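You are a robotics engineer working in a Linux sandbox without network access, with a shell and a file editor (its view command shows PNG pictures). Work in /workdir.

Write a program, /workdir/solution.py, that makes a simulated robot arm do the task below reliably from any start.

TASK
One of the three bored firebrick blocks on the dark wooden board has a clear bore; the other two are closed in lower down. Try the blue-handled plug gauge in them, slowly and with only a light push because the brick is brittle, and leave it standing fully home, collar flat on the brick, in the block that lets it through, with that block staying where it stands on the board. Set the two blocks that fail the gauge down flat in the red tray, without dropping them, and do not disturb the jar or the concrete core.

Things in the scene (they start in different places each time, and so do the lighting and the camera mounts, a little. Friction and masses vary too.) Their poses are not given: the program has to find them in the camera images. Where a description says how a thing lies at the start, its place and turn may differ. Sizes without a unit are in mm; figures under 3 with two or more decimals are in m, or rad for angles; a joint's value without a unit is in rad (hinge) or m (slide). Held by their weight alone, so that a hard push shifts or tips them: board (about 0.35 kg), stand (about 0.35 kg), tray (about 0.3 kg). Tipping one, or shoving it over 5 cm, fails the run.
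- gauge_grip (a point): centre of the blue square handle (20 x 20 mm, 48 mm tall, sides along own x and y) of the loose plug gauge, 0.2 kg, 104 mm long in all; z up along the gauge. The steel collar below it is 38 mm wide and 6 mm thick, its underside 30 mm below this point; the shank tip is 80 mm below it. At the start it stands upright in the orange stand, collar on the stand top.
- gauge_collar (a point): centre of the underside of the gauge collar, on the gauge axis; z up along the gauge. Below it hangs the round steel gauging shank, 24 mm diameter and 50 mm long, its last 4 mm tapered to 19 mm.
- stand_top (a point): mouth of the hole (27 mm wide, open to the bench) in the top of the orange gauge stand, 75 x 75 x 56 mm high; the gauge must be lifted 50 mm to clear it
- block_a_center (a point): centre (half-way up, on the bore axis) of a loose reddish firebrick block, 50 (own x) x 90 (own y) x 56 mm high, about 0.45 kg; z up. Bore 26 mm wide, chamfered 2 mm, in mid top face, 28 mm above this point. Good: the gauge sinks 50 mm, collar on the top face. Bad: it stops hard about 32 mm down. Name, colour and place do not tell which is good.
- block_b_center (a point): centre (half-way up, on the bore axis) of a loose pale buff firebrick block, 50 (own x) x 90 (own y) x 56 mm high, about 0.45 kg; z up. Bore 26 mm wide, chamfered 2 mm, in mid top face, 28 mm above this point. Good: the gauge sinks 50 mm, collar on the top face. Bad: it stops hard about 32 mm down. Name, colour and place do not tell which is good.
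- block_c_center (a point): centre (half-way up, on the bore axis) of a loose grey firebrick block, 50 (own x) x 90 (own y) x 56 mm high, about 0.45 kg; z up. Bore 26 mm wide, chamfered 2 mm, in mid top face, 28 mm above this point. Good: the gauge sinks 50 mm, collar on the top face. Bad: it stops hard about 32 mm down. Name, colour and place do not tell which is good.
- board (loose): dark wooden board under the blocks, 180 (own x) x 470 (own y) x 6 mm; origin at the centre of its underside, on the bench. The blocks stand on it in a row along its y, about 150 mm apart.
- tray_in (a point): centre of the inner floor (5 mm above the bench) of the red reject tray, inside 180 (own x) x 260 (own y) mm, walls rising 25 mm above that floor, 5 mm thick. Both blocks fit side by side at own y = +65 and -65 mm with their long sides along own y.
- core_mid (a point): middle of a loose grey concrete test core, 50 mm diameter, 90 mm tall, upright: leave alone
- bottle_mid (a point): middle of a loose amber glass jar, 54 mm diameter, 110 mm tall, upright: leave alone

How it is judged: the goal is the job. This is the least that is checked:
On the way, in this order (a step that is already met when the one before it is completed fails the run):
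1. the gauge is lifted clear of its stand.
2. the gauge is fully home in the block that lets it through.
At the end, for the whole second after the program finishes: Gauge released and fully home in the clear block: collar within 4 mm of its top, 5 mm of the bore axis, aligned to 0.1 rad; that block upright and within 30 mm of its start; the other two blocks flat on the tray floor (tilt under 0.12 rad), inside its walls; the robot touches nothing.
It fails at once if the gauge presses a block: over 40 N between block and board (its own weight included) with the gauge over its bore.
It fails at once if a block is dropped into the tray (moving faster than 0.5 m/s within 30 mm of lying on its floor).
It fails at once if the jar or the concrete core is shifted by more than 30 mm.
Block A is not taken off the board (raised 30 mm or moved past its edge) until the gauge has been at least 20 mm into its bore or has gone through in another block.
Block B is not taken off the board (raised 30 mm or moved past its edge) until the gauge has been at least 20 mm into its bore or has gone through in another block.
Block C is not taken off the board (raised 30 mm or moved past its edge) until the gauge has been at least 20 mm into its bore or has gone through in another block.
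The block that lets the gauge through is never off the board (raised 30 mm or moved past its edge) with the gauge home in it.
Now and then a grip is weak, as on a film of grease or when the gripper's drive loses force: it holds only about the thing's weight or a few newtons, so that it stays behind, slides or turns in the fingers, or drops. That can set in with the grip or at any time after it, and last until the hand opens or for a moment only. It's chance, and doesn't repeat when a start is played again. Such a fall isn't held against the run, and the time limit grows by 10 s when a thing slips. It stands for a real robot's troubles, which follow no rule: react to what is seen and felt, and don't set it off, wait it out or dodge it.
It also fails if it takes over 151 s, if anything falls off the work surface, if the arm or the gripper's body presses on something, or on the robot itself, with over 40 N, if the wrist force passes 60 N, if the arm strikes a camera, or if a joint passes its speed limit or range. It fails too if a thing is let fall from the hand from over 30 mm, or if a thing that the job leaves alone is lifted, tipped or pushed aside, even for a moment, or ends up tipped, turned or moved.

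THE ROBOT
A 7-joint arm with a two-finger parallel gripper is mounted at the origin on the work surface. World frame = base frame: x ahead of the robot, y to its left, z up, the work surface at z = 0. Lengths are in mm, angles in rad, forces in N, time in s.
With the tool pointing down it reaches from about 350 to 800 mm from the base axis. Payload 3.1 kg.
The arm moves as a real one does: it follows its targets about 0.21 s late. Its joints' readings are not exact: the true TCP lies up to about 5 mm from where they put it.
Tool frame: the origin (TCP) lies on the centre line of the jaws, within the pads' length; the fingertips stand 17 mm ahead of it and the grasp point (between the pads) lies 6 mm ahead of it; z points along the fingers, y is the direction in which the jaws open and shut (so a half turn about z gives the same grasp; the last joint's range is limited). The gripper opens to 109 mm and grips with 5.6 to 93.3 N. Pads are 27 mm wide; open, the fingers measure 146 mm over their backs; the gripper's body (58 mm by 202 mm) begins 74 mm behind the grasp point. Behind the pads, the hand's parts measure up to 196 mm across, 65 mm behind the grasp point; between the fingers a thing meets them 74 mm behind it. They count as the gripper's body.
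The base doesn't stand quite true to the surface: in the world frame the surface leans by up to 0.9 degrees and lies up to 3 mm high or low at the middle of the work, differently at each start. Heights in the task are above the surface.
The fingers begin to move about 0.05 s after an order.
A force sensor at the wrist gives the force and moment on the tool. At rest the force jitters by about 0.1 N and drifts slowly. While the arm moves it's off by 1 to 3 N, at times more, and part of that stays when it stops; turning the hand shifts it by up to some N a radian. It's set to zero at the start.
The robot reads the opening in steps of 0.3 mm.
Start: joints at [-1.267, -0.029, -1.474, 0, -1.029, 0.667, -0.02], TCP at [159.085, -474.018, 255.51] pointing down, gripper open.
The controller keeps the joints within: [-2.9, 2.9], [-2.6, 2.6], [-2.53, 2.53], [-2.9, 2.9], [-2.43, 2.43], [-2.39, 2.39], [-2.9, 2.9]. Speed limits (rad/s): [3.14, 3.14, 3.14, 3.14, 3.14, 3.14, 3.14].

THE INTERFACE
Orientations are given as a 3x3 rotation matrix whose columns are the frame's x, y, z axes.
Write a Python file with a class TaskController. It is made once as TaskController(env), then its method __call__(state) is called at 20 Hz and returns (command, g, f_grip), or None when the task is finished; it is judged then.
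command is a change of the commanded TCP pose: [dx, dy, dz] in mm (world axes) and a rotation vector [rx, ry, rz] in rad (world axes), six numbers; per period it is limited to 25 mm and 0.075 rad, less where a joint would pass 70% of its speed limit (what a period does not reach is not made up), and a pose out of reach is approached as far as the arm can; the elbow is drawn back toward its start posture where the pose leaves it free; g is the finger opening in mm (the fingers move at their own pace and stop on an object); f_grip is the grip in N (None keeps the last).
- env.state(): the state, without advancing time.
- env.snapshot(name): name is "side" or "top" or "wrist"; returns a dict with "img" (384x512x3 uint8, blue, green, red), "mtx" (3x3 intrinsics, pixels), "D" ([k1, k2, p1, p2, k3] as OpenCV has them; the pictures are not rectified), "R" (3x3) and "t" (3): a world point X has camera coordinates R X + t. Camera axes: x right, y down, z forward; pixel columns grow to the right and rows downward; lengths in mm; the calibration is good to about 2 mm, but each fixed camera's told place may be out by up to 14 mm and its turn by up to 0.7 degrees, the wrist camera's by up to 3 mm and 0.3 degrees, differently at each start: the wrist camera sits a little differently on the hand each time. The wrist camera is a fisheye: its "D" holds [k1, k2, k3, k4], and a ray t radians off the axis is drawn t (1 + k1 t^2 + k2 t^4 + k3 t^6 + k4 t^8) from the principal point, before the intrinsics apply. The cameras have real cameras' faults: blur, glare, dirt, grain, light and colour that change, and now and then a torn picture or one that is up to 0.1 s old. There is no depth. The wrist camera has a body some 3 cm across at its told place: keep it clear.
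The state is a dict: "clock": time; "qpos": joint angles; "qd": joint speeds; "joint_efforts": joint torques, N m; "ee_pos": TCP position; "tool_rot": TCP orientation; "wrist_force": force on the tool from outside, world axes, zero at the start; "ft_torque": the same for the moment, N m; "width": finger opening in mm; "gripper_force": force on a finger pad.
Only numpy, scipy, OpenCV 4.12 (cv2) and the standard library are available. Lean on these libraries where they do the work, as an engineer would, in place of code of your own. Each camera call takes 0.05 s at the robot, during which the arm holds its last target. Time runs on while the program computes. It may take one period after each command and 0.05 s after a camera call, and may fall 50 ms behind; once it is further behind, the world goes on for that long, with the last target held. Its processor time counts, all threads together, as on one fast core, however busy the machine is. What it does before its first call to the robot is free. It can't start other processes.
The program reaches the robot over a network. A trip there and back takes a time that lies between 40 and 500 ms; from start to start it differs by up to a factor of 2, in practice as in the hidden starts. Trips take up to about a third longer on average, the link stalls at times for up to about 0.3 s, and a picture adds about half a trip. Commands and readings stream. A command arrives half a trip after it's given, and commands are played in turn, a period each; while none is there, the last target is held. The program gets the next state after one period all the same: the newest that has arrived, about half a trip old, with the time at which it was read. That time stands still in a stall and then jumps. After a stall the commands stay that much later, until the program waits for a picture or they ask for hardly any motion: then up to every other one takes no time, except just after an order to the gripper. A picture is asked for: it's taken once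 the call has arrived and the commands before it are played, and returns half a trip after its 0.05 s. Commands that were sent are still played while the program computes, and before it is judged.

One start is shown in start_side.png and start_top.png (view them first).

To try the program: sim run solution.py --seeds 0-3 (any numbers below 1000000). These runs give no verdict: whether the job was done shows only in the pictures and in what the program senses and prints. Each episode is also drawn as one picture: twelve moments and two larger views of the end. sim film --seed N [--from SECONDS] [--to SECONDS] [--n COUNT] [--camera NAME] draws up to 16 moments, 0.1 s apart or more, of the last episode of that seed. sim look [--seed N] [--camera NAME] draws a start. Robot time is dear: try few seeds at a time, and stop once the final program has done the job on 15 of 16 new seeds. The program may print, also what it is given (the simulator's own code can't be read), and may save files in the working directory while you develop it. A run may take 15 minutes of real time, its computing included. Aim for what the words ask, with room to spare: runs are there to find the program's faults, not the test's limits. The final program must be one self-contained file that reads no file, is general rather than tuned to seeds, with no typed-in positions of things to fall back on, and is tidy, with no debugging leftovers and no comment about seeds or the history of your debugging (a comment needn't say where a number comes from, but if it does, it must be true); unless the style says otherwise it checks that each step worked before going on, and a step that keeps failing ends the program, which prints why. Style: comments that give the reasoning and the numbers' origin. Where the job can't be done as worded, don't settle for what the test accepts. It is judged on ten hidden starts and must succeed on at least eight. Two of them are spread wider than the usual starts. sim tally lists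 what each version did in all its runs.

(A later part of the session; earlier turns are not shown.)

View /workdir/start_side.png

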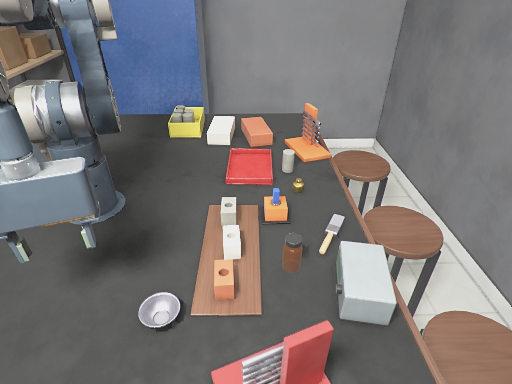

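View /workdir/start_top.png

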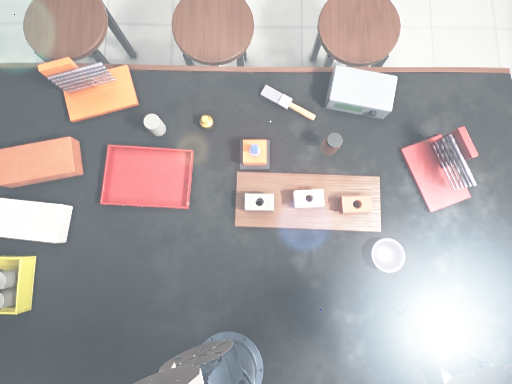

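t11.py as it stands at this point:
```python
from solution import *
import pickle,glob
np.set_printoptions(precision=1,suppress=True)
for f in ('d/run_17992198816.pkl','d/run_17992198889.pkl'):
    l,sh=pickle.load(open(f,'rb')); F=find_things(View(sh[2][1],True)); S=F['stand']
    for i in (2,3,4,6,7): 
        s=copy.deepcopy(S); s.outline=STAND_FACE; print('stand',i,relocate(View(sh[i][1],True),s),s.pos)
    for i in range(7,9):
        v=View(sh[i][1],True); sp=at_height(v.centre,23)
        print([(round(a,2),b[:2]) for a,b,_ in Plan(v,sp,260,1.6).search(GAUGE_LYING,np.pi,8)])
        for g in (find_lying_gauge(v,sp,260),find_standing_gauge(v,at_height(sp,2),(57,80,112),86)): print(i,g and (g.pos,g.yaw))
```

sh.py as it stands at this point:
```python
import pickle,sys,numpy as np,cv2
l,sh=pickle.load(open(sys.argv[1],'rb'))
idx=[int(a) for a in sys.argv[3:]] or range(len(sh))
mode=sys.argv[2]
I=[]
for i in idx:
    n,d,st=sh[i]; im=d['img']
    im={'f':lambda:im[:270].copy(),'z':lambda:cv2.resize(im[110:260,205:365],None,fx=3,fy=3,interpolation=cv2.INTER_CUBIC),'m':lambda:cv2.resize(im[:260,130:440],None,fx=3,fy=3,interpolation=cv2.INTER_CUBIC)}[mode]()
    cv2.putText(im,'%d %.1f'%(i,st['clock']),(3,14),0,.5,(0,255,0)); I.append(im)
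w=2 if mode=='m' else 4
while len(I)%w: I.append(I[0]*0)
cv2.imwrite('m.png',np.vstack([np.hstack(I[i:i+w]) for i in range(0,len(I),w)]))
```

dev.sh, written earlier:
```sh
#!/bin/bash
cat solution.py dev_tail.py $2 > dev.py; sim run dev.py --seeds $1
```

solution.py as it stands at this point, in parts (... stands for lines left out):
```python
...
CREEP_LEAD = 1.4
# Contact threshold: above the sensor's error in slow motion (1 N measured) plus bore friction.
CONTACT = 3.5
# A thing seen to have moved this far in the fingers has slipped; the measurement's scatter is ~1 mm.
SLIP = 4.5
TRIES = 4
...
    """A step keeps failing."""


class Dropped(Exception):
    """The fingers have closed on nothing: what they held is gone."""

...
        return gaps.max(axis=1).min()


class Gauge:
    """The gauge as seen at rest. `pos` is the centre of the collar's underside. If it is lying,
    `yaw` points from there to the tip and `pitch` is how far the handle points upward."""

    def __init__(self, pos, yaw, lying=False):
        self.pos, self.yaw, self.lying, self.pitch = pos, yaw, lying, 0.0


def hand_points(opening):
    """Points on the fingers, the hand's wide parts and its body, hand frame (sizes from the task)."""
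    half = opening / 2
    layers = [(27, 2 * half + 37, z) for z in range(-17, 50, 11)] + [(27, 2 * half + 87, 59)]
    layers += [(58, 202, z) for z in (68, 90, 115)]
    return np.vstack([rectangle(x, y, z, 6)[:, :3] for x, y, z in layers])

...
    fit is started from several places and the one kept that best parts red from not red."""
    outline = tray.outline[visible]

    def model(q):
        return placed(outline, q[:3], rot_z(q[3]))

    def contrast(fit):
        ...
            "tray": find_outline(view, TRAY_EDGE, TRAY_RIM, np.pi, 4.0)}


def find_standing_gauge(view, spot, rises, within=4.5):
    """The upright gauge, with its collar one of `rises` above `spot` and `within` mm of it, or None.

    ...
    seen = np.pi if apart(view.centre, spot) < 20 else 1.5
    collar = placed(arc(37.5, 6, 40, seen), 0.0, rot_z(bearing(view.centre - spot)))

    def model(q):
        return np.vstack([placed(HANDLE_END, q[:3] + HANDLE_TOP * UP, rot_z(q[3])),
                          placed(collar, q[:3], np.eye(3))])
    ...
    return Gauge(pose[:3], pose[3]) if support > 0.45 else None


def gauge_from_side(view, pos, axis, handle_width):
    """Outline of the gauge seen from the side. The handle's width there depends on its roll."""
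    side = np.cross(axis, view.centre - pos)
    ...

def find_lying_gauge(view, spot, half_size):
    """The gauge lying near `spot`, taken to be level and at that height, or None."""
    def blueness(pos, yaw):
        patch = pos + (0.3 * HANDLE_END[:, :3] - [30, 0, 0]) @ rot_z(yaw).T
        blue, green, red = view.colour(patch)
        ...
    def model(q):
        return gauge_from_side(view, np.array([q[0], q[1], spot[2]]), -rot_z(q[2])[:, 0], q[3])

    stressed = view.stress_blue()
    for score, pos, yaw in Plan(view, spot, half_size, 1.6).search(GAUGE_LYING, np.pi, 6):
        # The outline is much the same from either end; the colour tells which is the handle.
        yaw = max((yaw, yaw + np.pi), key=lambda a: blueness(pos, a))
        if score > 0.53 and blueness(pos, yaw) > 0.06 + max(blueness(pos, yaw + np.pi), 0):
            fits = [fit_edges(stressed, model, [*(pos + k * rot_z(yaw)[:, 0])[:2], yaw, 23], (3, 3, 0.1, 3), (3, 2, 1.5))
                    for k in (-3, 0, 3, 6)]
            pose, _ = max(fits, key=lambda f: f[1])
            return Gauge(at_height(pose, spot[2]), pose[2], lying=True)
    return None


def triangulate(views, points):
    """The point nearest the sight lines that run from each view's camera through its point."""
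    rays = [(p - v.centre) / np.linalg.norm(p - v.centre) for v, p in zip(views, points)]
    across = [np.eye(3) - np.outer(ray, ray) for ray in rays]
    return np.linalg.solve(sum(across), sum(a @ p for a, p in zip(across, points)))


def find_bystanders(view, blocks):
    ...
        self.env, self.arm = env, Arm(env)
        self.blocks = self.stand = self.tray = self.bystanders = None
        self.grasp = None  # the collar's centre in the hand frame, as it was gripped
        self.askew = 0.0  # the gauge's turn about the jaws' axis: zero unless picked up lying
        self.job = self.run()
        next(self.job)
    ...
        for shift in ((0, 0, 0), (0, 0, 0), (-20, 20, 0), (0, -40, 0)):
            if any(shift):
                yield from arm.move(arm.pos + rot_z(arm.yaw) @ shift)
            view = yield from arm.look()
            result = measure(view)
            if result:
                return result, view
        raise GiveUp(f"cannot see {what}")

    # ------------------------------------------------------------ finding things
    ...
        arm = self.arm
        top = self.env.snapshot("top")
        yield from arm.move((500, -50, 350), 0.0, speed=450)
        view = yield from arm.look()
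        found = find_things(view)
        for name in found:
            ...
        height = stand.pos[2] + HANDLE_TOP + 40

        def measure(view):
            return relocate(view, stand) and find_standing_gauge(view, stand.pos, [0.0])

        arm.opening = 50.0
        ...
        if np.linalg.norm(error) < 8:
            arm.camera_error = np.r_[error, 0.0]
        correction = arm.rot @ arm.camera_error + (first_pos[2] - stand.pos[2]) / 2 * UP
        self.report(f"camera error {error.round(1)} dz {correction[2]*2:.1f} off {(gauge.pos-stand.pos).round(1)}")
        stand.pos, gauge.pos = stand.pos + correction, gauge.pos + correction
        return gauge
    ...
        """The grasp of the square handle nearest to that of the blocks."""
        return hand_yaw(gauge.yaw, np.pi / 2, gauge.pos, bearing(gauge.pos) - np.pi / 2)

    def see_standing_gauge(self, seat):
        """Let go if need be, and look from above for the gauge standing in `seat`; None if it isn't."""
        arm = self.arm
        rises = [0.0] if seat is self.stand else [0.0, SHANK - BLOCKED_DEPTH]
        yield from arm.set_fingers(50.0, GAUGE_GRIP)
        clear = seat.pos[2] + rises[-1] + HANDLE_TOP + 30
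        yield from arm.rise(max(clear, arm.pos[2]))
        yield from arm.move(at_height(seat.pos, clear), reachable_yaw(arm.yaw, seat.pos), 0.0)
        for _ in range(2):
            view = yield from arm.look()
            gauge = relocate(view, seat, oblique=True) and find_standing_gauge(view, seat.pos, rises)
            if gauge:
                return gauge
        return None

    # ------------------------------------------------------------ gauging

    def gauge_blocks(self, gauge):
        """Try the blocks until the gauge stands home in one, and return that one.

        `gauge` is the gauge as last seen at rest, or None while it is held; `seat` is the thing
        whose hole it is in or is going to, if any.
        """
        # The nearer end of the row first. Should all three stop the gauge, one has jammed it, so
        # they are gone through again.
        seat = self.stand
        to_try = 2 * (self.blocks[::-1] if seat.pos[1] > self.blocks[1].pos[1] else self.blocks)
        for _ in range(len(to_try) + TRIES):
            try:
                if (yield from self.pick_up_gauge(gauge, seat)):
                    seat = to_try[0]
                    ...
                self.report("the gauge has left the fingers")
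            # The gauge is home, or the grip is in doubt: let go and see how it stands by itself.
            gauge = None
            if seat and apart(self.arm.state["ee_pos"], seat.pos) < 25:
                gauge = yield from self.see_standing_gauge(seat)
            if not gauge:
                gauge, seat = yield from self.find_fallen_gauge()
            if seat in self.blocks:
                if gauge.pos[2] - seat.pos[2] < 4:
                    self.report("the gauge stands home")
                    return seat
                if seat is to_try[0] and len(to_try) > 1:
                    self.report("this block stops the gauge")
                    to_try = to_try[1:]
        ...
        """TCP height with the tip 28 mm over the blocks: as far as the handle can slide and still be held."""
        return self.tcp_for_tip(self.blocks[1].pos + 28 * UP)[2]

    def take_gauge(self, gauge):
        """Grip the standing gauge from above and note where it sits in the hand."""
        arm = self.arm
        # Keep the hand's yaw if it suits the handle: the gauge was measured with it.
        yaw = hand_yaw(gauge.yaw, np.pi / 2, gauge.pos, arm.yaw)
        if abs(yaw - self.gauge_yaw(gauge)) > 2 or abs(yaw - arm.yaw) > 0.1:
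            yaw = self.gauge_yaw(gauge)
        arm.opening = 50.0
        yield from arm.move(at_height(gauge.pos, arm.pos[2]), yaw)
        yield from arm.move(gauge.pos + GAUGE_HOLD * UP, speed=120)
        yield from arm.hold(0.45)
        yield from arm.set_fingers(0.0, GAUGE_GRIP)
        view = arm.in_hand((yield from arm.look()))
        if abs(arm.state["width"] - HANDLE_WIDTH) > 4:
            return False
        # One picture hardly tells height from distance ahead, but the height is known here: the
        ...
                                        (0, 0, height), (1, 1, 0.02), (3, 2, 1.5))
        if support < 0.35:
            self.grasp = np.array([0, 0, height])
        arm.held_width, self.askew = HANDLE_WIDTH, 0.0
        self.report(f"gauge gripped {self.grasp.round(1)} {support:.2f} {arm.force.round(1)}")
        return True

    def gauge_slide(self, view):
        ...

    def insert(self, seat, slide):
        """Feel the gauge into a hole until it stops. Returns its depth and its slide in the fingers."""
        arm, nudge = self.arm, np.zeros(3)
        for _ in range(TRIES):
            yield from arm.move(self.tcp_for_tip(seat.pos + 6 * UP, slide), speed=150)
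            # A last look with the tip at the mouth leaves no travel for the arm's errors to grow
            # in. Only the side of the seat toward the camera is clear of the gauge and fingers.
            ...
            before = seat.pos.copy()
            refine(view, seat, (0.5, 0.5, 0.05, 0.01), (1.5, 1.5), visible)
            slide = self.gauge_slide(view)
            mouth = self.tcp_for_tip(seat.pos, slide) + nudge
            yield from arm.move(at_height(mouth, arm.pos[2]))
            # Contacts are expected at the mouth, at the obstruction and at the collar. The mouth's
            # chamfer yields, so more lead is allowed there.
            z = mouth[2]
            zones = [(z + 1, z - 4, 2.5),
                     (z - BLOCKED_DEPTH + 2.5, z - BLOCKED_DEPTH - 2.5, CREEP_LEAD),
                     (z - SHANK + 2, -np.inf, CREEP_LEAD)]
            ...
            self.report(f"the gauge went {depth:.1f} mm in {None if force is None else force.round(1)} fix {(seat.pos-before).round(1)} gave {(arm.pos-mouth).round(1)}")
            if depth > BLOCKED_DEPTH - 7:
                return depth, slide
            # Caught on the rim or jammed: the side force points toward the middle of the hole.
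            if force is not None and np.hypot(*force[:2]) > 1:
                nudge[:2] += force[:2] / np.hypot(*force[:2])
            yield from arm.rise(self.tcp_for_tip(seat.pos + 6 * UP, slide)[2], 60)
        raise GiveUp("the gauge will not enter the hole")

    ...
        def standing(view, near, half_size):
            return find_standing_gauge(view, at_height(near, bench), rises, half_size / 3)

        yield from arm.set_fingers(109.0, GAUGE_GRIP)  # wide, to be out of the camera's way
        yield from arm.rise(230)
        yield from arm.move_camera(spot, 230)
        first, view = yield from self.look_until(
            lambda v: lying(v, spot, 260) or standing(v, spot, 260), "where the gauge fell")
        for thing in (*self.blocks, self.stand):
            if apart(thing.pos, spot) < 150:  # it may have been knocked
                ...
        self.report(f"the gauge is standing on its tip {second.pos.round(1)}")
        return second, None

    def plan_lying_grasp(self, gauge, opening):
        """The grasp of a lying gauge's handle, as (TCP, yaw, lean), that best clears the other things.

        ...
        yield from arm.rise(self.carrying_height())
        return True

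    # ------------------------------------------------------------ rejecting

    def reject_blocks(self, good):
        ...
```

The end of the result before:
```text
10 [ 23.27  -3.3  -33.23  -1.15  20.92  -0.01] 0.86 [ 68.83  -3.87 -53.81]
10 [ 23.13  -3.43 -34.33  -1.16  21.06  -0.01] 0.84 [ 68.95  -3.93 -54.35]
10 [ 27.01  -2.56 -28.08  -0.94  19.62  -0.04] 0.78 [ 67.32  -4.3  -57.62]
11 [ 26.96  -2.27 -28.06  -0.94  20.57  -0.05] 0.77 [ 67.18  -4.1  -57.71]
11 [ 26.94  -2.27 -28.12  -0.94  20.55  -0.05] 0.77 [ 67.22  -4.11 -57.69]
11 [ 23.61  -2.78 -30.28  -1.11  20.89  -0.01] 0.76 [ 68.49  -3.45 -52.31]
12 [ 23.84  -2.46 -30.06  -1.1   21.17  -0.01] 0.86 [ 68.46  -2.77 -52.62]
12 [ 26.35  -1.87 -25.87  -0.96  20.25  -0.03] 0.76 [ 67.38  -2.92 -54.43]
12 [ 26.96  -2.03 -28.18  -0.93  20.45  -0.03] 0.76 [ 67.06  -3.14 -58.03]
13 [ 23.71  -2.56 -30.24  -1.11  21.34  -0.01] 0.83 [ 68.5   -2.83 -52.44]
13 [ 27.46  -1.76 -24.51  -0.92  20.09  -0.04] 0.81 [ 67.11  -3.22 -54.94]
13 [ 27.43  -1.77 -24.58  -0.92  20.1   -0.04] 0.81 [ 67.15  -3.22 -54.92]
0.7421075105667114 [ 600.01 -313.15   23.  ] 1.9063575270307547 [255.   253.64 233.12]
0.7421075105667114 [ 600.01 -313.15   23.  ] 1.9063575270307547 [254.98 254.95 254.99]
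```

```bash
cd /workdir; python3 - <<'E'
exec(open('ed.py').read())
between("    def blueness(pos, yaw):","    def model(q):\n        return gauge_from_side(view, np.array([q[0], q[1], spot",'''    stressed = view.stress_blue()
    handle = np.array(list(itertools.product(range(-50, -8, 4), range(-10, 11, 4), [0])))

    def blueness(pos, yaw):
        return stressed.sample(view.project(pos + handle @ rot_z(yaw).T)[None])[..., 0].mean()

''')
rep("    stressed = view.stress_blue()\n    for score","    for score")
rep("if score > 0.53 and blueness(pos, yaw) > 0.06 + max(blueness(pos, yaw + np.pi), 0):","if score > 0.53 and blueness(pos, yaw) > 25 + blueness(pos, yaw + np.pi):")
rep('''        arm, nudge = self.arm, np.zeros(3)
        for _ in range(TRIES):
''','''        arm, nudge = self.arm, np.zeros(3)
        for search in (-4.5, 9, -13.5, 18, 0):
''')
between("            # Caught on the rim or jammed","            yield from arm.rise(self.tcp_for_tip(seat.pos + 6",'''            # On the chamfer, the side force points toward the middle of the hole. On the flat there
            # is none; then search to and fro along the hand's x, the one way that the gauge can
            # swing between the pads, in steps less than the 5.5 mm that taper and chamfer take up.
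            side = np.zeros(3) if force is None else at_height(force, 0)
            if np.linalg.norm(side) > 1.5:
                nudge += 1.5 * side / np.linalg.norm(side)
            else:
                nudge += search * rot_z(arm.yaw)[:, 0]
''')
between("    def plan_lying_grasp(","    # ------------------------------------------------------------ rejecting",'''    def plan_lying_grasp(self, gauge, alongs, leans, turns):
        """A grasp (TCP, yaw, lean) of the lying gauge that clears the other things, or None.

        It is chosen among places along the axis, leans, and turns from the gauge's own yaw;
        earlier ones are preferred.
        """
        axis = rot_z(gauge.yaw) @ rot_y(gauge.pitch - np.pi / 2) @ UP
        hand, options = hand_points(LYING_OPENING), []
        for turn, lean, along in itertools.product(turns, leans, alongs):
            wanted = bearing(gauge.pos) + wrap(gauge.yaw + turn - bearing(gauge.pos))
            yaw = reachable_yaw(wanted, gauge.pos)
            rot = rot_z(yaw) @ rot_y(lean)
            # The grasp point (6 mm ahead of the TCP) goes 2 mm over the axis, to spare the fingertips.
            tcp = gauge.pos + along * axis + 2 * UP + 6 * rot[:, 2]
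            gap = min(t.clearance(tcp + hand @ rot.T) for t in (*self.blocks, self.stand, *self.bystanders))
            # The wrist joint, 355 mm behind the TCP, must be neither at the base nor out of reach.
            # Closing jaws turn the gauge into line, but only from a modest angle.
            wrist = np.hypot(*(tcp + 355 * rot[:, 2])[:2])
            if gap > 0 and 270 < wrist < 800 and abs(wrap(yaw - gauge.yaw, np.pi)) < 0.4:
                options.append((min(gap, 5), tcp, yaw, lean))
        return max(options, key=lambda option: option[0])[1:] if options else None

    def grip_lying_gauge(self, tcp, yaw, lean):
        """Go down on the lying gauge and grip it firmly, as its weight now has leverage."""
        arm = self.arm
        arm.opening = LYING_OPENING
        yield from arm.move(at_height(tcp, 200), yaw, lean)
        yield from arm.rise(tcp[2] + 10, 180)
        yield from arm.look()
        yield from arm.feel_down(tcp[2], [(np.inf, -np.inf, 3.0)], 14)
        yield from arm.set_fingers(0.0, 40.0)
        yield from arm.look()
        if not 16 < arm.state["width"] < 31:
            self.report("the gauge is not in the fingers")
            return False
        arm.held_width = HANDLE_WIDTH
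        return True

    def take_lying_gauge(self, gauge):
        """Pick up the lying gauge and turn it upright. It is gripped properly again in the next bore.

        The hand leans back over the handle's end. The quarter turn that stands the gauge up then
        leaves it leaning the other way rather than level, with its camera facing the shank.
        """
        arm, middle = self.arm, self.blocks[1].pos
        plan = self.plan_lying_grasp(gauge, (34, 42, 27), (-0.7, -0.55, -0.4), (0, -0.25, 0.25))
        if not plan:
            yield from self.shift_lying_gauge(gauge)
            return False
        if not (yield from self.grip_lying_gauge(*plan)):
            return False
        askew = gauge.pitch - np.pi / 2 - arm.lean
        grasp = arm.rot.T @ (gauge.pos - arm.state["ee_pos"]) * [1, 0, 1]  # the jaws have centred it
        yield from arm.rise(200)
        # Upright, the hand leans along the row toward the tray: nothing tall stands that way.
        yield from arm.move(at_height(middle, 200), bearing(self.tray.pos - middle), -askew)
        view = arm.in_hand((yield from arm.look()))

        def model(q):
            return gauge_from_side(view, q[:3], rot_y(q[3]) @ UP, q[4])

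        # It rolls a little as the jaws square its handle, so it is measured again in the hand.
        fits = [fit_edges(view, model, [*(grasp + k * rot_y(askew) @ UP), askew + turn, 21], (3, 2, 3, 0.08, 2))
                for k in (-6, -3, 0, 3, 6) for turn in (-0.12, 0, 0.12)]
        pose, support = max(fits, key=lambda f: f[1])
        self.report(f"   lying grasp {grasp.round(1)} {askew:.3f} -> {pose.round(3)} {support:.2f} w {arm.state['width']}")
        self.grasp, self.askew = (pose[:3], pose[3]) if support > 0.4 else (grasp, askew)
        arm.grip = 2 * GAUGE_GRIP
        yield from arm.move(at_height(middle, 180), lean=-self.askew)
        yield from arm.rise(self.carrying_height())
        return True

    def shift_lying_gauge(self, gauge):
        """Take a gauge whose handle is hemmed in by its shank, and lay it on the robot's side of the row."""
        arm, middle = self.arm, self.blocks[1].pos
        plan = self.plan_lying_grasp(gauge, (-21, -32, 27, 38), (0.0,), (0, np.pi))
        if not plan:
            raise GiveUp("the gauge lies where the fingers cannot get at it")
        self.report("the handle is hemmed in: moving the gauge into the open")
        if (yield from self.grip_lying_gauge(*plan)):
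            place = middle * (1 - 125 / np.hypot(*middle[:2]))
            # It lands about as high as it lay, and no higher than if it lay on the board.
            landing = min(arm.pos[2], middle[2] - BLOCK_HEIGHT + 30)
            yield from arm.rise(150)
            yield from arm.move(at_height(place, 150), hand_yaw(bearing(place) + np.pi / 2, np.pi, place, arm.yaw))
            yield from arm.rise(landing + 10, 180)
            yield from arm.look()
            yield from arm.feel_down(landing - 20, [(np.inf, -np.inf, 3.0)], 14)
            yield from arm.set_fingers(LYING_OPENING + 10, GAUGE_GRIP)

''')
rep("# A thing seen to have moved","LYING_OPENING = 38.0  # 5 mm a side over the handle's 28 mm diagonal\n# A thing seen to have moved")
rep('''        yield from arm.set_fingers(109.0, GAUGE_GRIP)  # wide, to be out of the camera's way
        yield from arm.rise(230)
''','''        yield from arm.set_fingers(max(arm.opening, LYING_OPENING), GAUGE_GRIP)
        yield from arm.rise(230)
        arm.opening = 109.0  # out of the camera's way
''')
rep('''            if seat and apart(self.arm.state["ee_pos"], seat.pos) < 25:''','''            if seat and apart(self.arm.state["ee_pos"], seat.pos) < 25:''')
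save()
E
python3 t11.py | grep -v "^\[\|stand"; ./dev.sh 24-25 h.py | grep -v "   slide"
```

```text
7 (array([ 496.1, -202.6,   23. ]), np.float64(0.2688189869750267))
7 (array([ 461. , -215.1,   59. ]), np.float64(0.29115643237165423))
8 (array([ 497.5, -205. ,   23. ]), np.float64(0.3504028150901733))
8 (array([ 477.7, -184.7,   59. ]), np.float64(0.31455069134352825))
7 (array([ 599.9, -311.5,   23. ]), np.float64(1.8851901770995183))
7 None
8 None
8 None
seed 24: stopped at 151.01 s: out of time (151.01 s, 1.73 s of it while the program computed)
  peaks (forces smoothed over 0.04 s; joint_speed as a share of its limit): {'wrist_N': 37.28, 'joint_speed': 0.5}
  printed:
       9.6 s  camera error [-3.8 -3.6] dz 0.7 off [-0.5 -0.8  0. ]
      12.9 s  gauge gripped [  0.1  -1.  -42.2] 0.85 [0.  0.3 2.8]
    DROP [ 591.11589226 -252.49257132  182.22200283]
      16.6 s  the gauge has left the fingers
      21.5 s  the gauge is lying [ 585.4 -276.9   13.3] [ 637.6 -337.9   19. ] 0.07
      21.5 s  the handle is hemmed in: moving the gauge into the open
      45.6 s  the gauge is lying [ 375.  -137.    12.8] [ 352.4 -214.5   20.5] 0.09
      57.5 s     lying grasp [ 22.7  -0.  -31.8] -0.776 -> [ 19.101  -2.816 -38.073  -0.787  25.711] 0.80 w 26.292
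      66.0 s  the gauge went 5.1 mm in [-0.4  0.1  3.9] fix [-0.1 -0.   0. ] gave [ 0.   0.  -4.3]
      76.9 s  the gauge went 37.6 mm in [-0.1  0.1  6.8] fix [-0. -0.  0.] gave [  0.3   0.  -36.8]
      86.0 s  the gauge is standing on its tip [ 486.1 -344.1   73.5]
      93.8 s  gauge gripped [  2.1  -1.  -42.1] 0.71 [-1.1  1.1  3.7]
     103.1 s  the gauge went 2.6 mm in [-0.3  0.6  5.4] fix [-0.3 -0.3 -0. ] gave [ 0.   0.  -1.8]
     113.4 s  the gauge went 33.9 mm in [-1.2 -0.7  4.4] fix [-0.1 -0.1 -0. ] gave [ -0.   -0.1 -33.1]
     113.4 s  this block stops the gauge
     123.7 s  the gauge went 4.2 mm in [-0.6  0.6  7.8] fix [-0.5 -0.4 -0. ] gave [ 0.   0.  -3.4]
     137.5 s  the gauge went 51.7 mm in [-1.2 -1.7  4.3] fix [-0.1 -0.1  0. ] gave [ -0.   -0.2 -50.9]
     149.6 s  the gauge stands home
    d/run_17992205010.pkl
seed 25: ran (22.46 s, 0.56 s of it while the program computed)
  peaks (forces smoothed over 0.04 s; joint_speed as a share of its limit): {'wrist_N': 4.0, 'joint_speed': 0.45}
  printed:
       9.3 s  camera error [-0.2 -3.4] dz 0.6 off [ 0.6 -0.5 -0. ]
      12.6 s  gauge gripped [ -0.3  -1.1 -42.2] 0.83 [-0.1  0.3  3.3]
    DROP [ 587.63088307 -268.63917915  182.22738249]
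      16.2 s  the gauge has left the fingers
      20.9 s  the gauge is lying [ 579.6 -292.    18.4] [ 640.4 -343.    23.8] 0.07
      20.9 s  giving up: the gauge lies where the fingers cannot get at it
    d/run_17992202756.pkl
seed 24 drawn, picture: /workdir/pics/film_26_24.png
seed 25 drawn, picture: /workdir/pics/film_26_25.png
2 run
```

```bash
cd /workdir; python3 - <<'E'
import pickle,numpy as np
np.set_printoptions(precision=1,suppress=True,linewidth=200)
l,sh=pickle.load(open('d/run_17992205010.pkl','rb'))
for st,p in l[::3]:
    if np.linalg.norm(st['wrist_force'])>11: print('%.2f'%st['clock'],p,st['ee_pos'],st['wrist_force'],st['width'])
print([(i,round(s[2]['clock'])) for i,s in enumerate(sh)])
E
python3 sh.py d/run_17992205010.pkl z 9 10 11 12 20 21 22 23 24 25 26 27 28 29 30 31
```

View /workdir/m.png

```text
39.60 [ 374.4 -146.8   21.9    1.2    0. ] [ 374.9 -146.9   21. ] [-1.4  2.7 13.6] 24.101000000000003
39.75 [ 374.4 -146.8   21.9    1.2    0. ] [ 375.  -146.9   20.9] [-3.2  3.5 20.3] 24.101000000000003
39.90 [ 374.4 -146.8   21.9    1.2    0. ] [ 370.8 -145.2   21.2] [-13.    5.4  34.8] 33.804
40.05 [ 374.4 -146.8   21.9    1.2    0. ] [ 367.8 -144.    21.5] [-13.2   6.   27.4] 40.377
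40.20 [ 374.4 -146.8   26.1    1.2    0. ] [ 367.3 -143.8   21.5] [-13.2   6.1  25.7] 41.629
40.33 [ 374.4 -146.8   38.4    1.2    0. ] [ 367.2 -143.8   21.5] [-13.2   6.2  25.1] 41.942
40.51 [ 374.4 -146.8   57.8    1.2    0. ] [ 367.2 -143.8   21.6] [-13.5   6.2  25.1] 41.942
40.65 [ 374.4 -146.8   82.7    1.2    0. ] [ 366.9 -143.7   21.6] [-13.4   5.7  21.9] 42.881
65.18 [ 477.  -338.3  143.6    1.7    0.8] [ 477.7 -339.6  142.2] [-0.1  1.  11.7] 26.918
75.85 [ 478.  -342.8  111.     1.7    0.8] [ 478.6 -344.1  110. ] [ 0.4  1.6 10.9] 26.918
75.99 [ 478.  -342.8  111.     1.7    0.8] [ 479.  -344.9  109.8] [-0.4  2.7 17. ] 26.918
76.09 [ 478.  -342.8  111.     1.7    0.8] [ 479.5 -345.3  109.6] [-0.4  3.7 21. ] 26.918
76.29 [ 478.  -342.8  111.     1.7    0.8] [ 479.6 -345.1  109.5] [ 0.8  1.3 15.3] 26.918
122.87 [ 492.5 -191.4  150.1   -2.    -0. ] [ 493.1 -191.4  149.1] [-1.6  3.  11.9] 20.032
123.01 [ 492.5 -191.4  150.1   -2.    -0. ] [ 493.3 -191.5  149. ] [-1.2  3.2 11.5] 20.032
[(0, 0), (1, 1), (2, 4), (3, 7), (4, 10), (5, 13), (6, 15), (7, 19), (8, 22), (9, 28), (10, 32), (11, 37), (12, 44), (13, 46), (14, 49), (15, 53), (16, 58), (17, 60), (18, 62), (19, 66), (20, 67), (21, 77), (22, 80), (23, 81), (24, 84), (25, 86), (26, 94), (27, 96), (28, 98), (29, 100), (30, 103), (31, 105), (32, 113), (33, 115), (34, 118), (35, 120), (36, 124), (37, 125), (38, 137), (39, 140), (40, 141), (41, 144), (42, 145), (43, 147), (44, 150)]
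```

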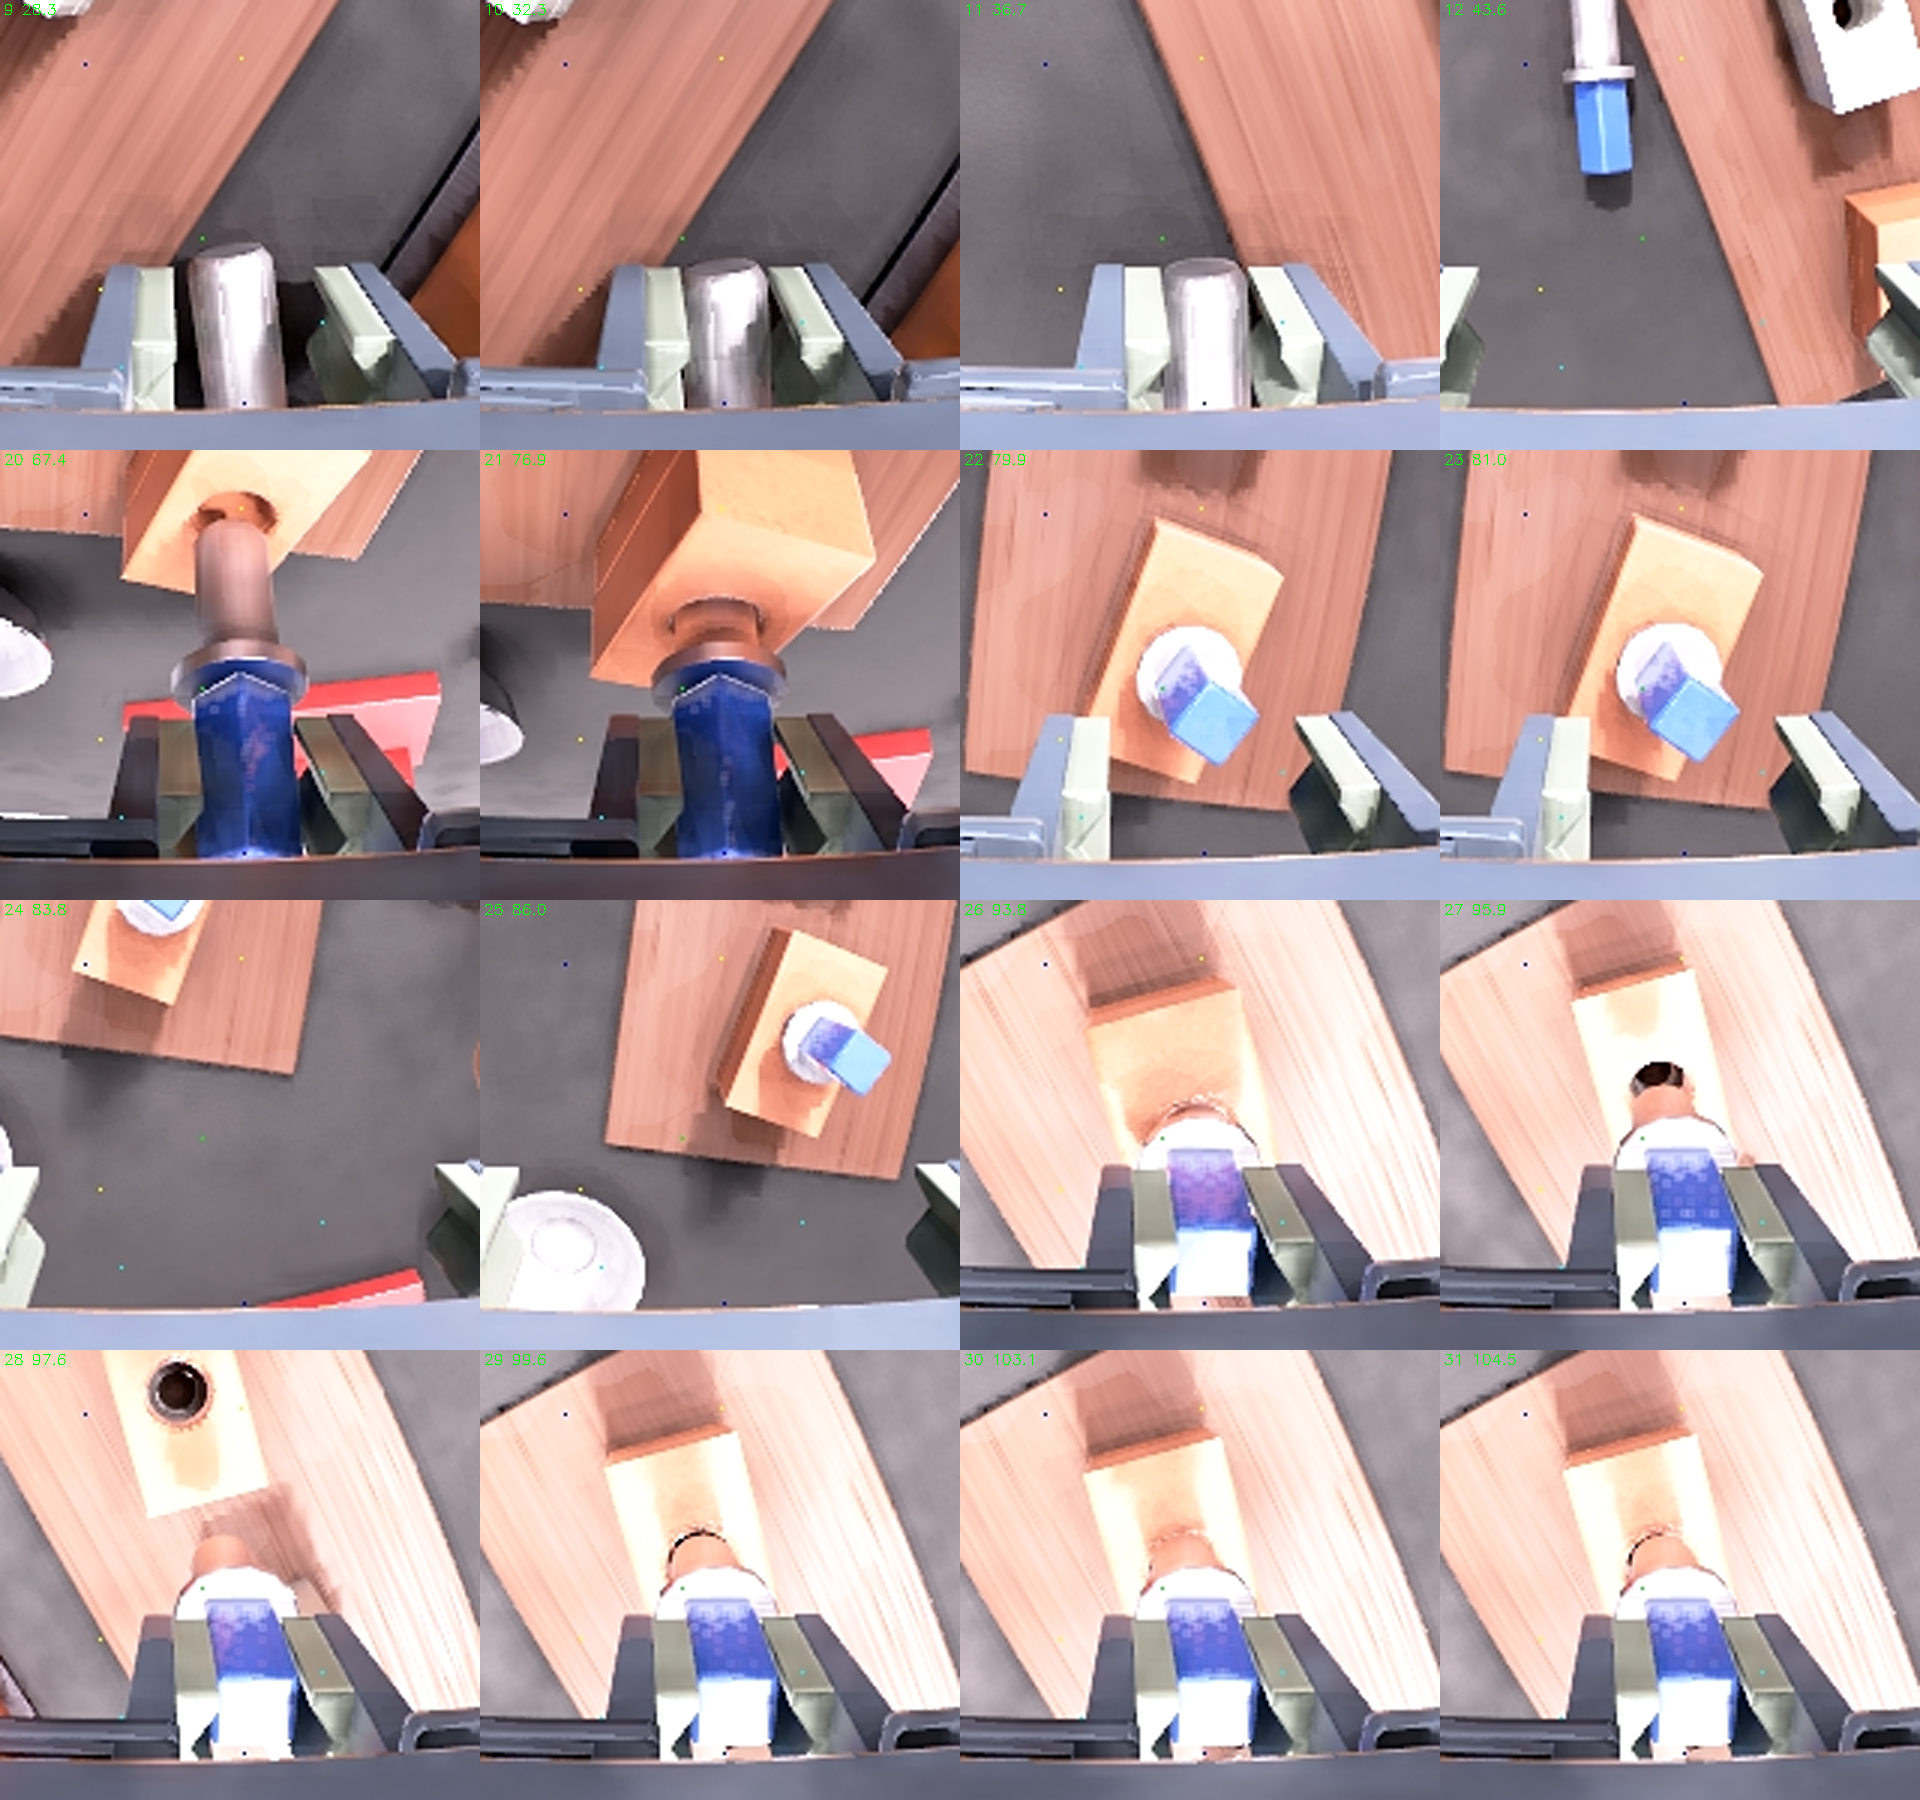

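```bash
cd /workdir; python3 - <<'E'
exec(open('ed.py').read())
between("class Gauge:","def hand_points(",'''class Gauge:
    """The gauge as seen at rest: the centre of the collar's underside, the direction from there
    to the handle's end, and the yaw of a hand that would grip it."""

    def __init__(self, pos, axis, yaw):
        self.pos, self.axis, self.yaw = pos, axis / np.linalg.norm(axis), yaw
        self.lying = self.axis[2] < 0.7

    def at(self, along):
        return self.pos + along * self.axis


''')
between("def find_standing_gauge(","def gauge_from_side(",'''def find_standing_gauge(view, spot, rises, within):
    """The upright gauge, with its collar one of `rises` above `spot` and its handle's end `within`
    mm of that place, or None. The collar is fitted apart from the handle, as the gauge may slant."""
    # The handle hides the back of the collar, except from straight above.
    seen = np.pi if apart(view.centre, spot) < 20 else 1.5
    collar = placed(arc(37.5, 6, 40, seen), 0.0, rot_z(bearing(view.centre - spot)))

    def model(q):
        return np.vstack([placed(HANDLE_END, q[:3], rot_z(q[3])),
                          placed(collar, q[:3] - [q[4], q[5], HANDLE_TOP], np.eye(3))])

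    fits = []
    for rise in rises:
        end = spot + (rise + HANDLE_TOP) * UP
        for _, pos, yaw in Plan(view, end, 22 + within, 0.7).search(HANDLE_END, np.pi / 2, 3):
            blue, _, red = view.colour(pos + 0.6 * HANDLE_END[:, :3] @ rot_z(yaw).T)
            if apart(pos, end) < within and blue > red - 25:  # glare can turn it white
                fits.append(fit_edges(view, model, [*pos, yaw, 0, 0], (1, 1, 0.02, 0.05, 2, 2), (2.5, 2, 1.5)))
    pose, support = max(fits, key=lambda f: f[1], default=(None, 0))
    if support < 0.45:
        return None
    span = np.array([pose[4], pose[5], HANDLE_TOP])
    return Gauge(pose[:3] - span, span, pose[3])


''')
rep("Gauge(at_height(pose, spot[2]), pose[2], lying=True)","Gauge(at_height(pose, spot[2]), -rot_z(pose[2])[:, 0], pose[2])")
rep('''def triangulate(views, points):
    """The point nearest the sight lines that run from each view's camera through its point."""
    rays = [(p - v.centre) / np.linalg.norm(p - v.centre) for v, p in zip(views, points)]
    across = [np.eye(3) - np.outer(ray, ray) for ray in rays]
    return np.linalg.solve(sum(across), sum(a @ p for a, p in zip(across, points)))
''','''def triangulate(sightings, along):
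    """A point on the gauge's axis from (gauge, view) pairs, each of which had to guess its height:
    the point nearest the cameras' lines of sight."""
    matrix, vector = np.zeros((3, 3)), np.zeros(3)
    for gauge, view in sightings:
        ray = gauge.at(along) - view.centre
        across = np.eye(3) - np.outer(ray, ray) / (ray @ ray)
        matrix, vector = matrix + across, vector + across @ view.centre
    return np.linalg.solve(matrix, vector)
''')
rep("find_standing_gauge(view, stand.pos, [0.0])","find_standing_gauge(view, stand.pos, [0.0], 5)")
rep("off {(gauge.pos-stand.pos).round(1)}","off {(gauge.pos-stand.pos).round(1)} {gauge.axis.round(3)}")
between("    def see_standing_gauge(","    # ------------------------------------------------------------ gauging",'''    def see_standing_gauge(self, seat):
        """Let go if need be, and measure the gauge standing in `seat`; None if it is not there.

        The height of its handle is triangulated from an oblique picture and one from straight
        above, so "home" is seen for itself and not inferred from how far the hand went.
        """
        arm = self.arm
        rises = [0.0] if seat is self.stand else [0.0, SHANK - BLOCKED_DEPTH]
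        clear = seat.pos[2] + rises[-1] + HANDLE_TOP + 35  # the fingertips are 17 mm lower
        yield from arm.set_fingers(50.0, GAUGE_GRIP)
        yield from arm.rise(max(clear, arm.pos[2]))
        try:
            yield from arm.move(at_height(seat.pos, clear), reachable_yaw(arm.yaw, seat.pos), 0.0)
            oblique = yield from self.look_until(
                lambda v: find_standing_gauge(v, seat.pos, rises, 14), "the gauge in the hole")
            yield from arm.move_camera(seat.pos, clear)
            above = yield from self.look_until(
                lambda v: relocate(v, seat) and find_standing_gauge(v, seat.pos, rises, 8), "the gauge in the hole")
        except Unseen:
            return None
        seen_rise = triangulate((oblique, above), HANDLE_TOP)[2] - HANDLE_TOP - seat.pos[2]
        rise = min(rises, key=lambda r: abs(r - seen_rise))
        self.report(f"the collar stands {seen_rise:.1f} mm over the hole {above[0].axis.round(3)} {(above[0].pos-seat.pos).round(1)}")
        gauge = above[0]
        # Only two heights are possible, and they are known better than the triangulated one.
        gauge.pos[2] = seat.pos[2] + (rise if abs(rise - seen_rise) < 5 else seen_rise)
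        return gauge

''')
rep('''class Dropped(''','''class Unseen(GiveUp):
    """Something cannot be made out in the pictures."""


class Dropped(''')
rep('''raise GiveUp(f"cannot see {what}")''','''raise Unseen(f"cannot see {what}")''')
rep('''                if gauge.pos[2] - seat.pos[2] < 4:
                    self.report("the gauge stands home")
                    return seat
                if seat is to_try[0] and len(to_try) > 1:''','''                rise = gauge.pos[2] - seat.pos[2]
                if rise < 1:
                    self.report("the gauge stands home")
                    return seat
                if abs(rise - SHANK + BLOCKED_DEPTH) < 1 and seat is to_try[0] and len(to_try) > 1:''')
between("    def take_gauge(","        view = arm.in_hand((yield from arm.look()))\n        if abs(arm.state[\"width\"] - HANDLE",'''    def take_gauge(self, gauge):
        """Grip the standing gauge from above and note where it sits in the hand."""
        arm, yaw = self.arm, self.gauge_yaw(gauge)
        # Stopped part way, a gauge can slant in its bore. The jaws square it in one direction; in
        # the other the hand follows the slant, unless that is too small to tell from noise.
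        lean = gauge.axis @ rot_z(yaw)[:, 0]
        lean *= abs(lean) > 0.025
        tcp = gauge.at(GAUGE_HOLD)
        arm.opening = 50.0
        yield from arm.move(at_height(tcp, arm.pos[2]), yaw, lean)
        yield from arm.move(tcp, speed=120)
        yield from arm.hold(0.45)
        yield from arm.set_fingers(0.0, GAUGE_GRIP)
''')
rep('''        arm.held_width, self.askew = HANDLE_WIDTH, 0.0
        self.report(f"gauge gripped {self.grasp.round(1)} {support:.2f} {arm.force.round(1)}")
''','''        arm.held_width, self.askew, self.nudge = HANDLE_WIDTH, 0.0, np.zeros(3)
        self.report(f"gauge gripped {self.grasp.round(1)} {support:.2f} {arm.force.round(1)} lean {lean:.3f}")
        if lean:  # straighten it about its tip, so that it cannot wedge on the way out
            yield from arm.move(at_height(gauge.at(-SHANK), arm.pos[2]), lean=0.0)
''')
rep("        self.askew = 0.0  #","        self.nudge = None  # correction of the tip's place, learnt from missing a hole with this grip\n        self.askew = 0.0  #")
rep("        arm, nudge = self.arm, np.zeros(3)\n","        arm = self.arm\n        # Heights are good to about 2 mm, but only to about 6 with the hand leaning.\n        doubt, lead = (7, 1.8) if self.askew else (2.5, CREEP_LEAD)\n")
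s=s.replace(" nudge += "," self.nudge += ").replace("slide) + nudge","slide) + self.nudge")
between("            zones = [(z + 1, z - 4, 2.5),","            view = yield from arm.look()\n            depth",'''            zones = [(z + doubt, z - 2 - doubt, 2.2),
                     (z - BLOCKED_DEPTH + doubt, z - BLOCKED_DEPTH - doubt, lead),
                     (z - SHANK + doubt, -np.inf, lead)]
            force, stopped = yield from arm.feel_down(z - SHANK - 2 - doubt, zones, 14)
''')
rep('''        arm = self.arm
        # Standing back puts''','''        arm = self.arm
        if self.askew:  # the joints' errors differ with the hand leaning: keep what it sees apart
            block = copy.copy(block)
        # Standing back puts''')
between("        first, view = yield from self.look_until(\n","    def plan_lying_grasp(",'''        first = yield from self.look_until(
            lambda v: lying(v, spot, 260) or standing(v, spot, 260), "where the gauge fell")
        gauge, view = first
        for thing in (*self.blocks, self.stand):
            if apart(thing.pos, spot) < 150:  # it may have been knocked
                relocate(view, thing, oblique=True)
        # The second picture is taken 110 mm across a lying gauge's axis from the first.
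        across = rot_z(gauge.yaw)[:, 1]
        offset = across @ (view.centre - gauge.pos)
        yield from arm.move_camera(gauge.pos + (offset - np.copysign(110, offset)) * across, 230)
        find = lying if gauge.lying else standing
        second = yield from self.look_until(lambda v: find(v, gauge.pos, 100), "the fallen gauge")
        if gauge.lying:
            tip, end = (triangulate((first, second), along) for along in (-40, 40))
            self.report(f"the gauge is lying {tip.round(1)} {end.round(1)}")
            return Gauge((tip + end) / 2, end - tip, bearing(tip - end)), None
        pos = triangulate((first, second), HANDLE_TOP) - HANDLE_TOP * UP
        for seat in (*self.blocks, self.stand):
            if apart(pos, seat.pos) < 11 and pos[2] - seat.pos[2] < 35:
                seated = yield from self.see_standing_gauge(seat)
                if seated:
                    return seated, seat
        self.report(f"the gauge is standing on its tip {pos.round(1)}")
        return Gauge(pos, UP, gauge.yaw), None

''')
rep("        axis = rot_z(gauge.yaw) @ rot_y(gauge.pitch - np.pi / 2) @ UP\n","")
rep('''            # The grasp point (6 mm ahead of the TCP) goes 2 mm over the axis, to spare the fingertips.
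            tcp = gauge.pos + along * axis + 2 * UP + 6 * rot[:, 2]''','''            # The grasp point (6 mm ahead of the TCP) goes 3 mm over the axis, to spare the fingertips.
            tcp = gauge.at(along) + 3 * UP + 6 * rot[:, 2]''')
rep("askew = gauge.pitch - np.pi / 2 - arm.lean","askew = -np.arccos(gauge.axis[2]) - arm.lean")
rep("        arm.grip = 2 * GAUGE_GRIP\n","        arm.grip, self.nudge = 2 * GAUGE_GRIP, np.zeros(3)\n")
rep("(0.0,), (0, np.pi))","(0.0,), (0, np.pi, -0.3, 0.3))")
rep("(1 - 125 / np.hypot","(1 - 140 / np.hypot")
rep("            yield from arm.set_fingers(LYING_OPENING + 10, GAUGE_GRIP)","            yield from arm.rise(arm.pos[2] + 5)  # the fingertips must not open against the board's edge\n            yield from arm.set_fingers(LYING_OPENING + 6, GAUGE_GRIP)")
save()
E
grep -n "pitch\b" solution.py | grep -v "self.pitch\|, pitch)" ; 
cat > drop3.py <<'E'

_fd=Arm.feel_down
def _feel(self,end,zones,speed):
    r=yield from _fd(self,end,zones,speed)
    self._n=getattr(self,'_n',0)+1
    if self._n==1:
        print('FAKE DROP'); self.held_width=None; raise Dropped
    return r
Arm.feel_down=_feel
E
./dev.sh 27 drop3.py | grep -v "   slide";  ./dev.sh 26 h.py | grep -v "   slide"; (cat drop2.py; echo "NTRY,ND=1,26") > h2.py;  ./dev.sh 28 h2.py | grep -v "   slide"
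```

```text
seed 27: ran (104.71 s, 0.62 s of it while the program computed)
  peaks (forces smoothed over 0.04 s; joint_speed as a share of its limit): {'wrist_N': 14.1, 'joint_speed': 0.44}
  printed:
      10.2 s  camera error [-1.5  0.9] dz -0.2 off [-0.1 -0.3 -0. ] [-0.003 -0.007  1.   ]
      13.6 s  gauge gripped [ -0.5  -1.1 -42.2] 0.83 [-0.8 -0.2  4. ] lean 0.000
    FAKE DROP
      26.5 s  the gauge has left the fingers
      30.4 s  the collar stands 16.5 mm over the hole [-0.051  0.     0.999] [-3.4  1.2 18. ]
      30.4 s  this block stops the gauge
      33.6 s  gauge gripped [ -0.4  -0.8 -42.1] 0.67 [ 0.  -0.7  1.8] lean 0.026
      51.5 s  the gauge went 50.9 mm in [-1.1 -0.1  4.9] fix [-0.3 -0.2 -0. ] gave [  0.    0.  -50.1]
      55.4 s  the collar stands -2.7 mm over the hole [-0.003 -0.015  1.   ] [-0.  -0.6  0. ]
      55.4 s  the gauge stands home
      58.0 s  block at [504.3 -67.8  61.6] 1.49
      62.2 s     block slide -1.692773849256895 [ 0.  -0.  -5.3]
      66.0 s     tray [ 2.1 -3.   2.3]
      66.0 s     block slide -1.9987261167070995 [-0.2  0.1 -5.4]
      70.8 s     landed -1.2 [-1.4054508   0.05537376  6.31698622]
      73.7 s  block at [421.9 336.9  64.2] 1.57
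      73.7 s  a reject lies flat in the tray
      78.4 s  block at [ 501.9 -369.8   59.4] 1.41
      82.5 s     block slide -9.089824751890578 [ 0.2 -0.2 -3.2]
      82.5 s  the block did not come along
      83.4 s     landed 0.7 [-1.56492059  1.0280227   5.75275284]
      86.3 s  block at [ 501.4 -368.7   59.2] 1.40
      90.4 s     block slide 1.7266371521058659 [-0.   0.3 -4.4]
      95.7 s     tray [-1.2 -1.  -0.3]
      95.7 s     block slide -0.5000322445519618 [-0.3 -0.  -4.6]
     100.2 s     landed -0.4 [-1.28426967  0.75588988  5.16717078]
     103.2 s  block at [421.5 215.7  61.2] 1.58
     103.2 s  a reject lies flat in the tray
     103.2 s  done: the gauge is home and both rejects are in the tray
    d/run_17992208367.pkl
seed 27 drawn, picture: /workdir/pics/film_27_27.png
1 run
seed 26: ran (130.38 s, 0.96 s of it while the program computed)
  peaks (forces smoothed over 0.04 s; joint_speed as a share of its limit): {'wrist_N': 12.01, 'joint_speed': 0.46}
  printed:
      10.2 s  camera error [ 1.3 -1.7] dz 0.4 off [ 0.2  0.3 -0. ] [-0.004 -0.009  1.   ]
      13.6 s  gauge gripped [ -0.4  -1.2 -42.2] 0.71 [0.8 0.3 3.4] lean 0.000
    DROP [616.34992706 -75.67676659 182.21030921]
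      17.4 s  the gauge has left the fingers
      22.2 s  the gauge is lying [643.4  15.2  13.5] [563.5  29.2  22.4]
      36.0 s     lying grasp [ 19.9  -0.  -25. ] -0.912 -> [ 16.864  -2.118 -27.063  -0.864  23.357] 0.55 w 25.666
      52.0 s  the gauge went 31.8 mm in [1.4 0.1 4.7] fix [ 0.3 -0.  -0. ] gave [  0.1   0.  -31. ]
      57.1 s  the collar stands 18.8 mm over the hole [ 0.029 -0.032  0.999] [ 1.8 -2.9 18. ]
      57.1 s  this block stops the gauge
      64.1 s  gauge gripped [  0.3  -0.7 -42. ] 0.49 [-1.   0.5  3.5] lean 0.000
      83.1 s  the gauge went 49.5 mm in [-0.7  0.6  4.9] fix [0. 0. 0.] gave [  0.    0.  -48.7]
      87.3 s  the collar stands -0.0 mm over the hole [-0.009 -0.001  1.   ] [ 0.7 -0.1  0. ]
      87.3 s  the gauge stands home
      90.1 s  block at [498.4  -2.3  59.2] 1.47
      94.3 s     block slide -0.43373215501235407 [-0.1  0.3 -5.6]
      97.8 s     tray [ 4.2 -4.7 -3.7]
      97.8 s     block slide -0.156380672131343 [-0.1  0.2 -5.4]
     103.1 s     landed -0.5 [-1.30206809 -0.34715012  5.16144212]
     106.3 s  block at [594.4 307.1  56.6] 1.51
     106.3 s  a reject lies flat in the tray
     110.7 s  block at [ 505.2 -301.1   60.9] 1.45
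     115.1 s     block slide 0.11330638612425048 [ 0.2  0.2 -4.7]
     120.4 s     tray [-0.6 -0.8  0.7]
     120.4 s     block slide 0.18281931769045023 [ 0.1  0.1 -4.6]
     125.6 s     landed -0.5 [-0.67449661  0.06789241  4.03588478]
     128.8 s  block at [586.  186.4  56.6] 1.50
     128.8 s  a reject lies flat in the tray
     128.8 s  done: the gauge is home and both rejects are in the tray
    d/run_17992210492.pkl
seed 26 drawn, picture: /workdir/pics/film_28_26.png
1 run
seed 28: ran (111.15 s, 0.99 s of it while the program computed)
  peaks (forces smoothed over 0.04 s; joint_speed as a share of its limit): {'wrist_N': 11.77, 'joint_speed': 0.47}
  printed:
      10.7 s  camera error [-3.1 -2.1] dz 0.4 off [-0.2 -0.1 -0. ] [ 0.006 -0.006  1.   ]
      14.2 s  gauge gripped [ -0.7  -0.  -42.2] 0.79 [-0.8  0.3  4.5] lean 0.000
    DROP [421.28092248  -5.4651628  182.20901438]
      19.3 s  the gauge has left the fingers
      24.6 s  the gauge is standing on its tip [424.4  -5.8  55.5]
      29.4 s  gauge gripped [ -1.1  -0.  -42.1] 0.70 [-0.6 -0.2  3.5] lean 0.000
      50.1 s  the gauge went 49.4 mm in [-0.9 -0.   6. ] fix [-0.1 -0.   0. ] gave [  0.    0.  -48.6]
      54.5 s  the collar stands 0.4 mm over the hole [ 0.002 -0.013  1.   ] [-0.2 -0.2 -0. ]
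      54.5 s  the gauge stands home
      57.4 s  block at [ 433.5 -216.1   59.9] 1.69
      61.8 s     block slide -0.19211889680511085 [-0.2  0.2 -5.3]
      67.4 s     tray [ 0.1 -8.5  1. ]
      67.4 s     block slide -0.5998726661388059 [-0.2 -0.1 -5.4]
      73.6 s     landed -1.8 [-1.23787729  0.05361083  4.00147421]
      76.9 s  block at [505.7 338.9  60.6] 1.60
      76.9 s  a reject lies flat in the tray
      81.8 s  block at [ 441.5 -370.7   61.5] 1.54
      86.2 s     block slide -1.1994606836634123 [-0.3 -0.1 -4.9]
      91.9 s     tray [-1.2 -0.2 -0.4]
      91.9 s     block slide None [-0.1  0.2 -5.2]
     106.2 s     landed -24.3 [-0.71027505  0.57152759  4.90989367]
     109.5 s  block at [508.4 219.1  62.3] 1.60
     109.5 s  a reject lies flat in the tray
     109.5 s  done: the gauge is home and both rejects are in the tray
    d/run_17992212058.pkl
seed 28 drawn, picture: /workdir/pics/film_29_28.png
1 run
```

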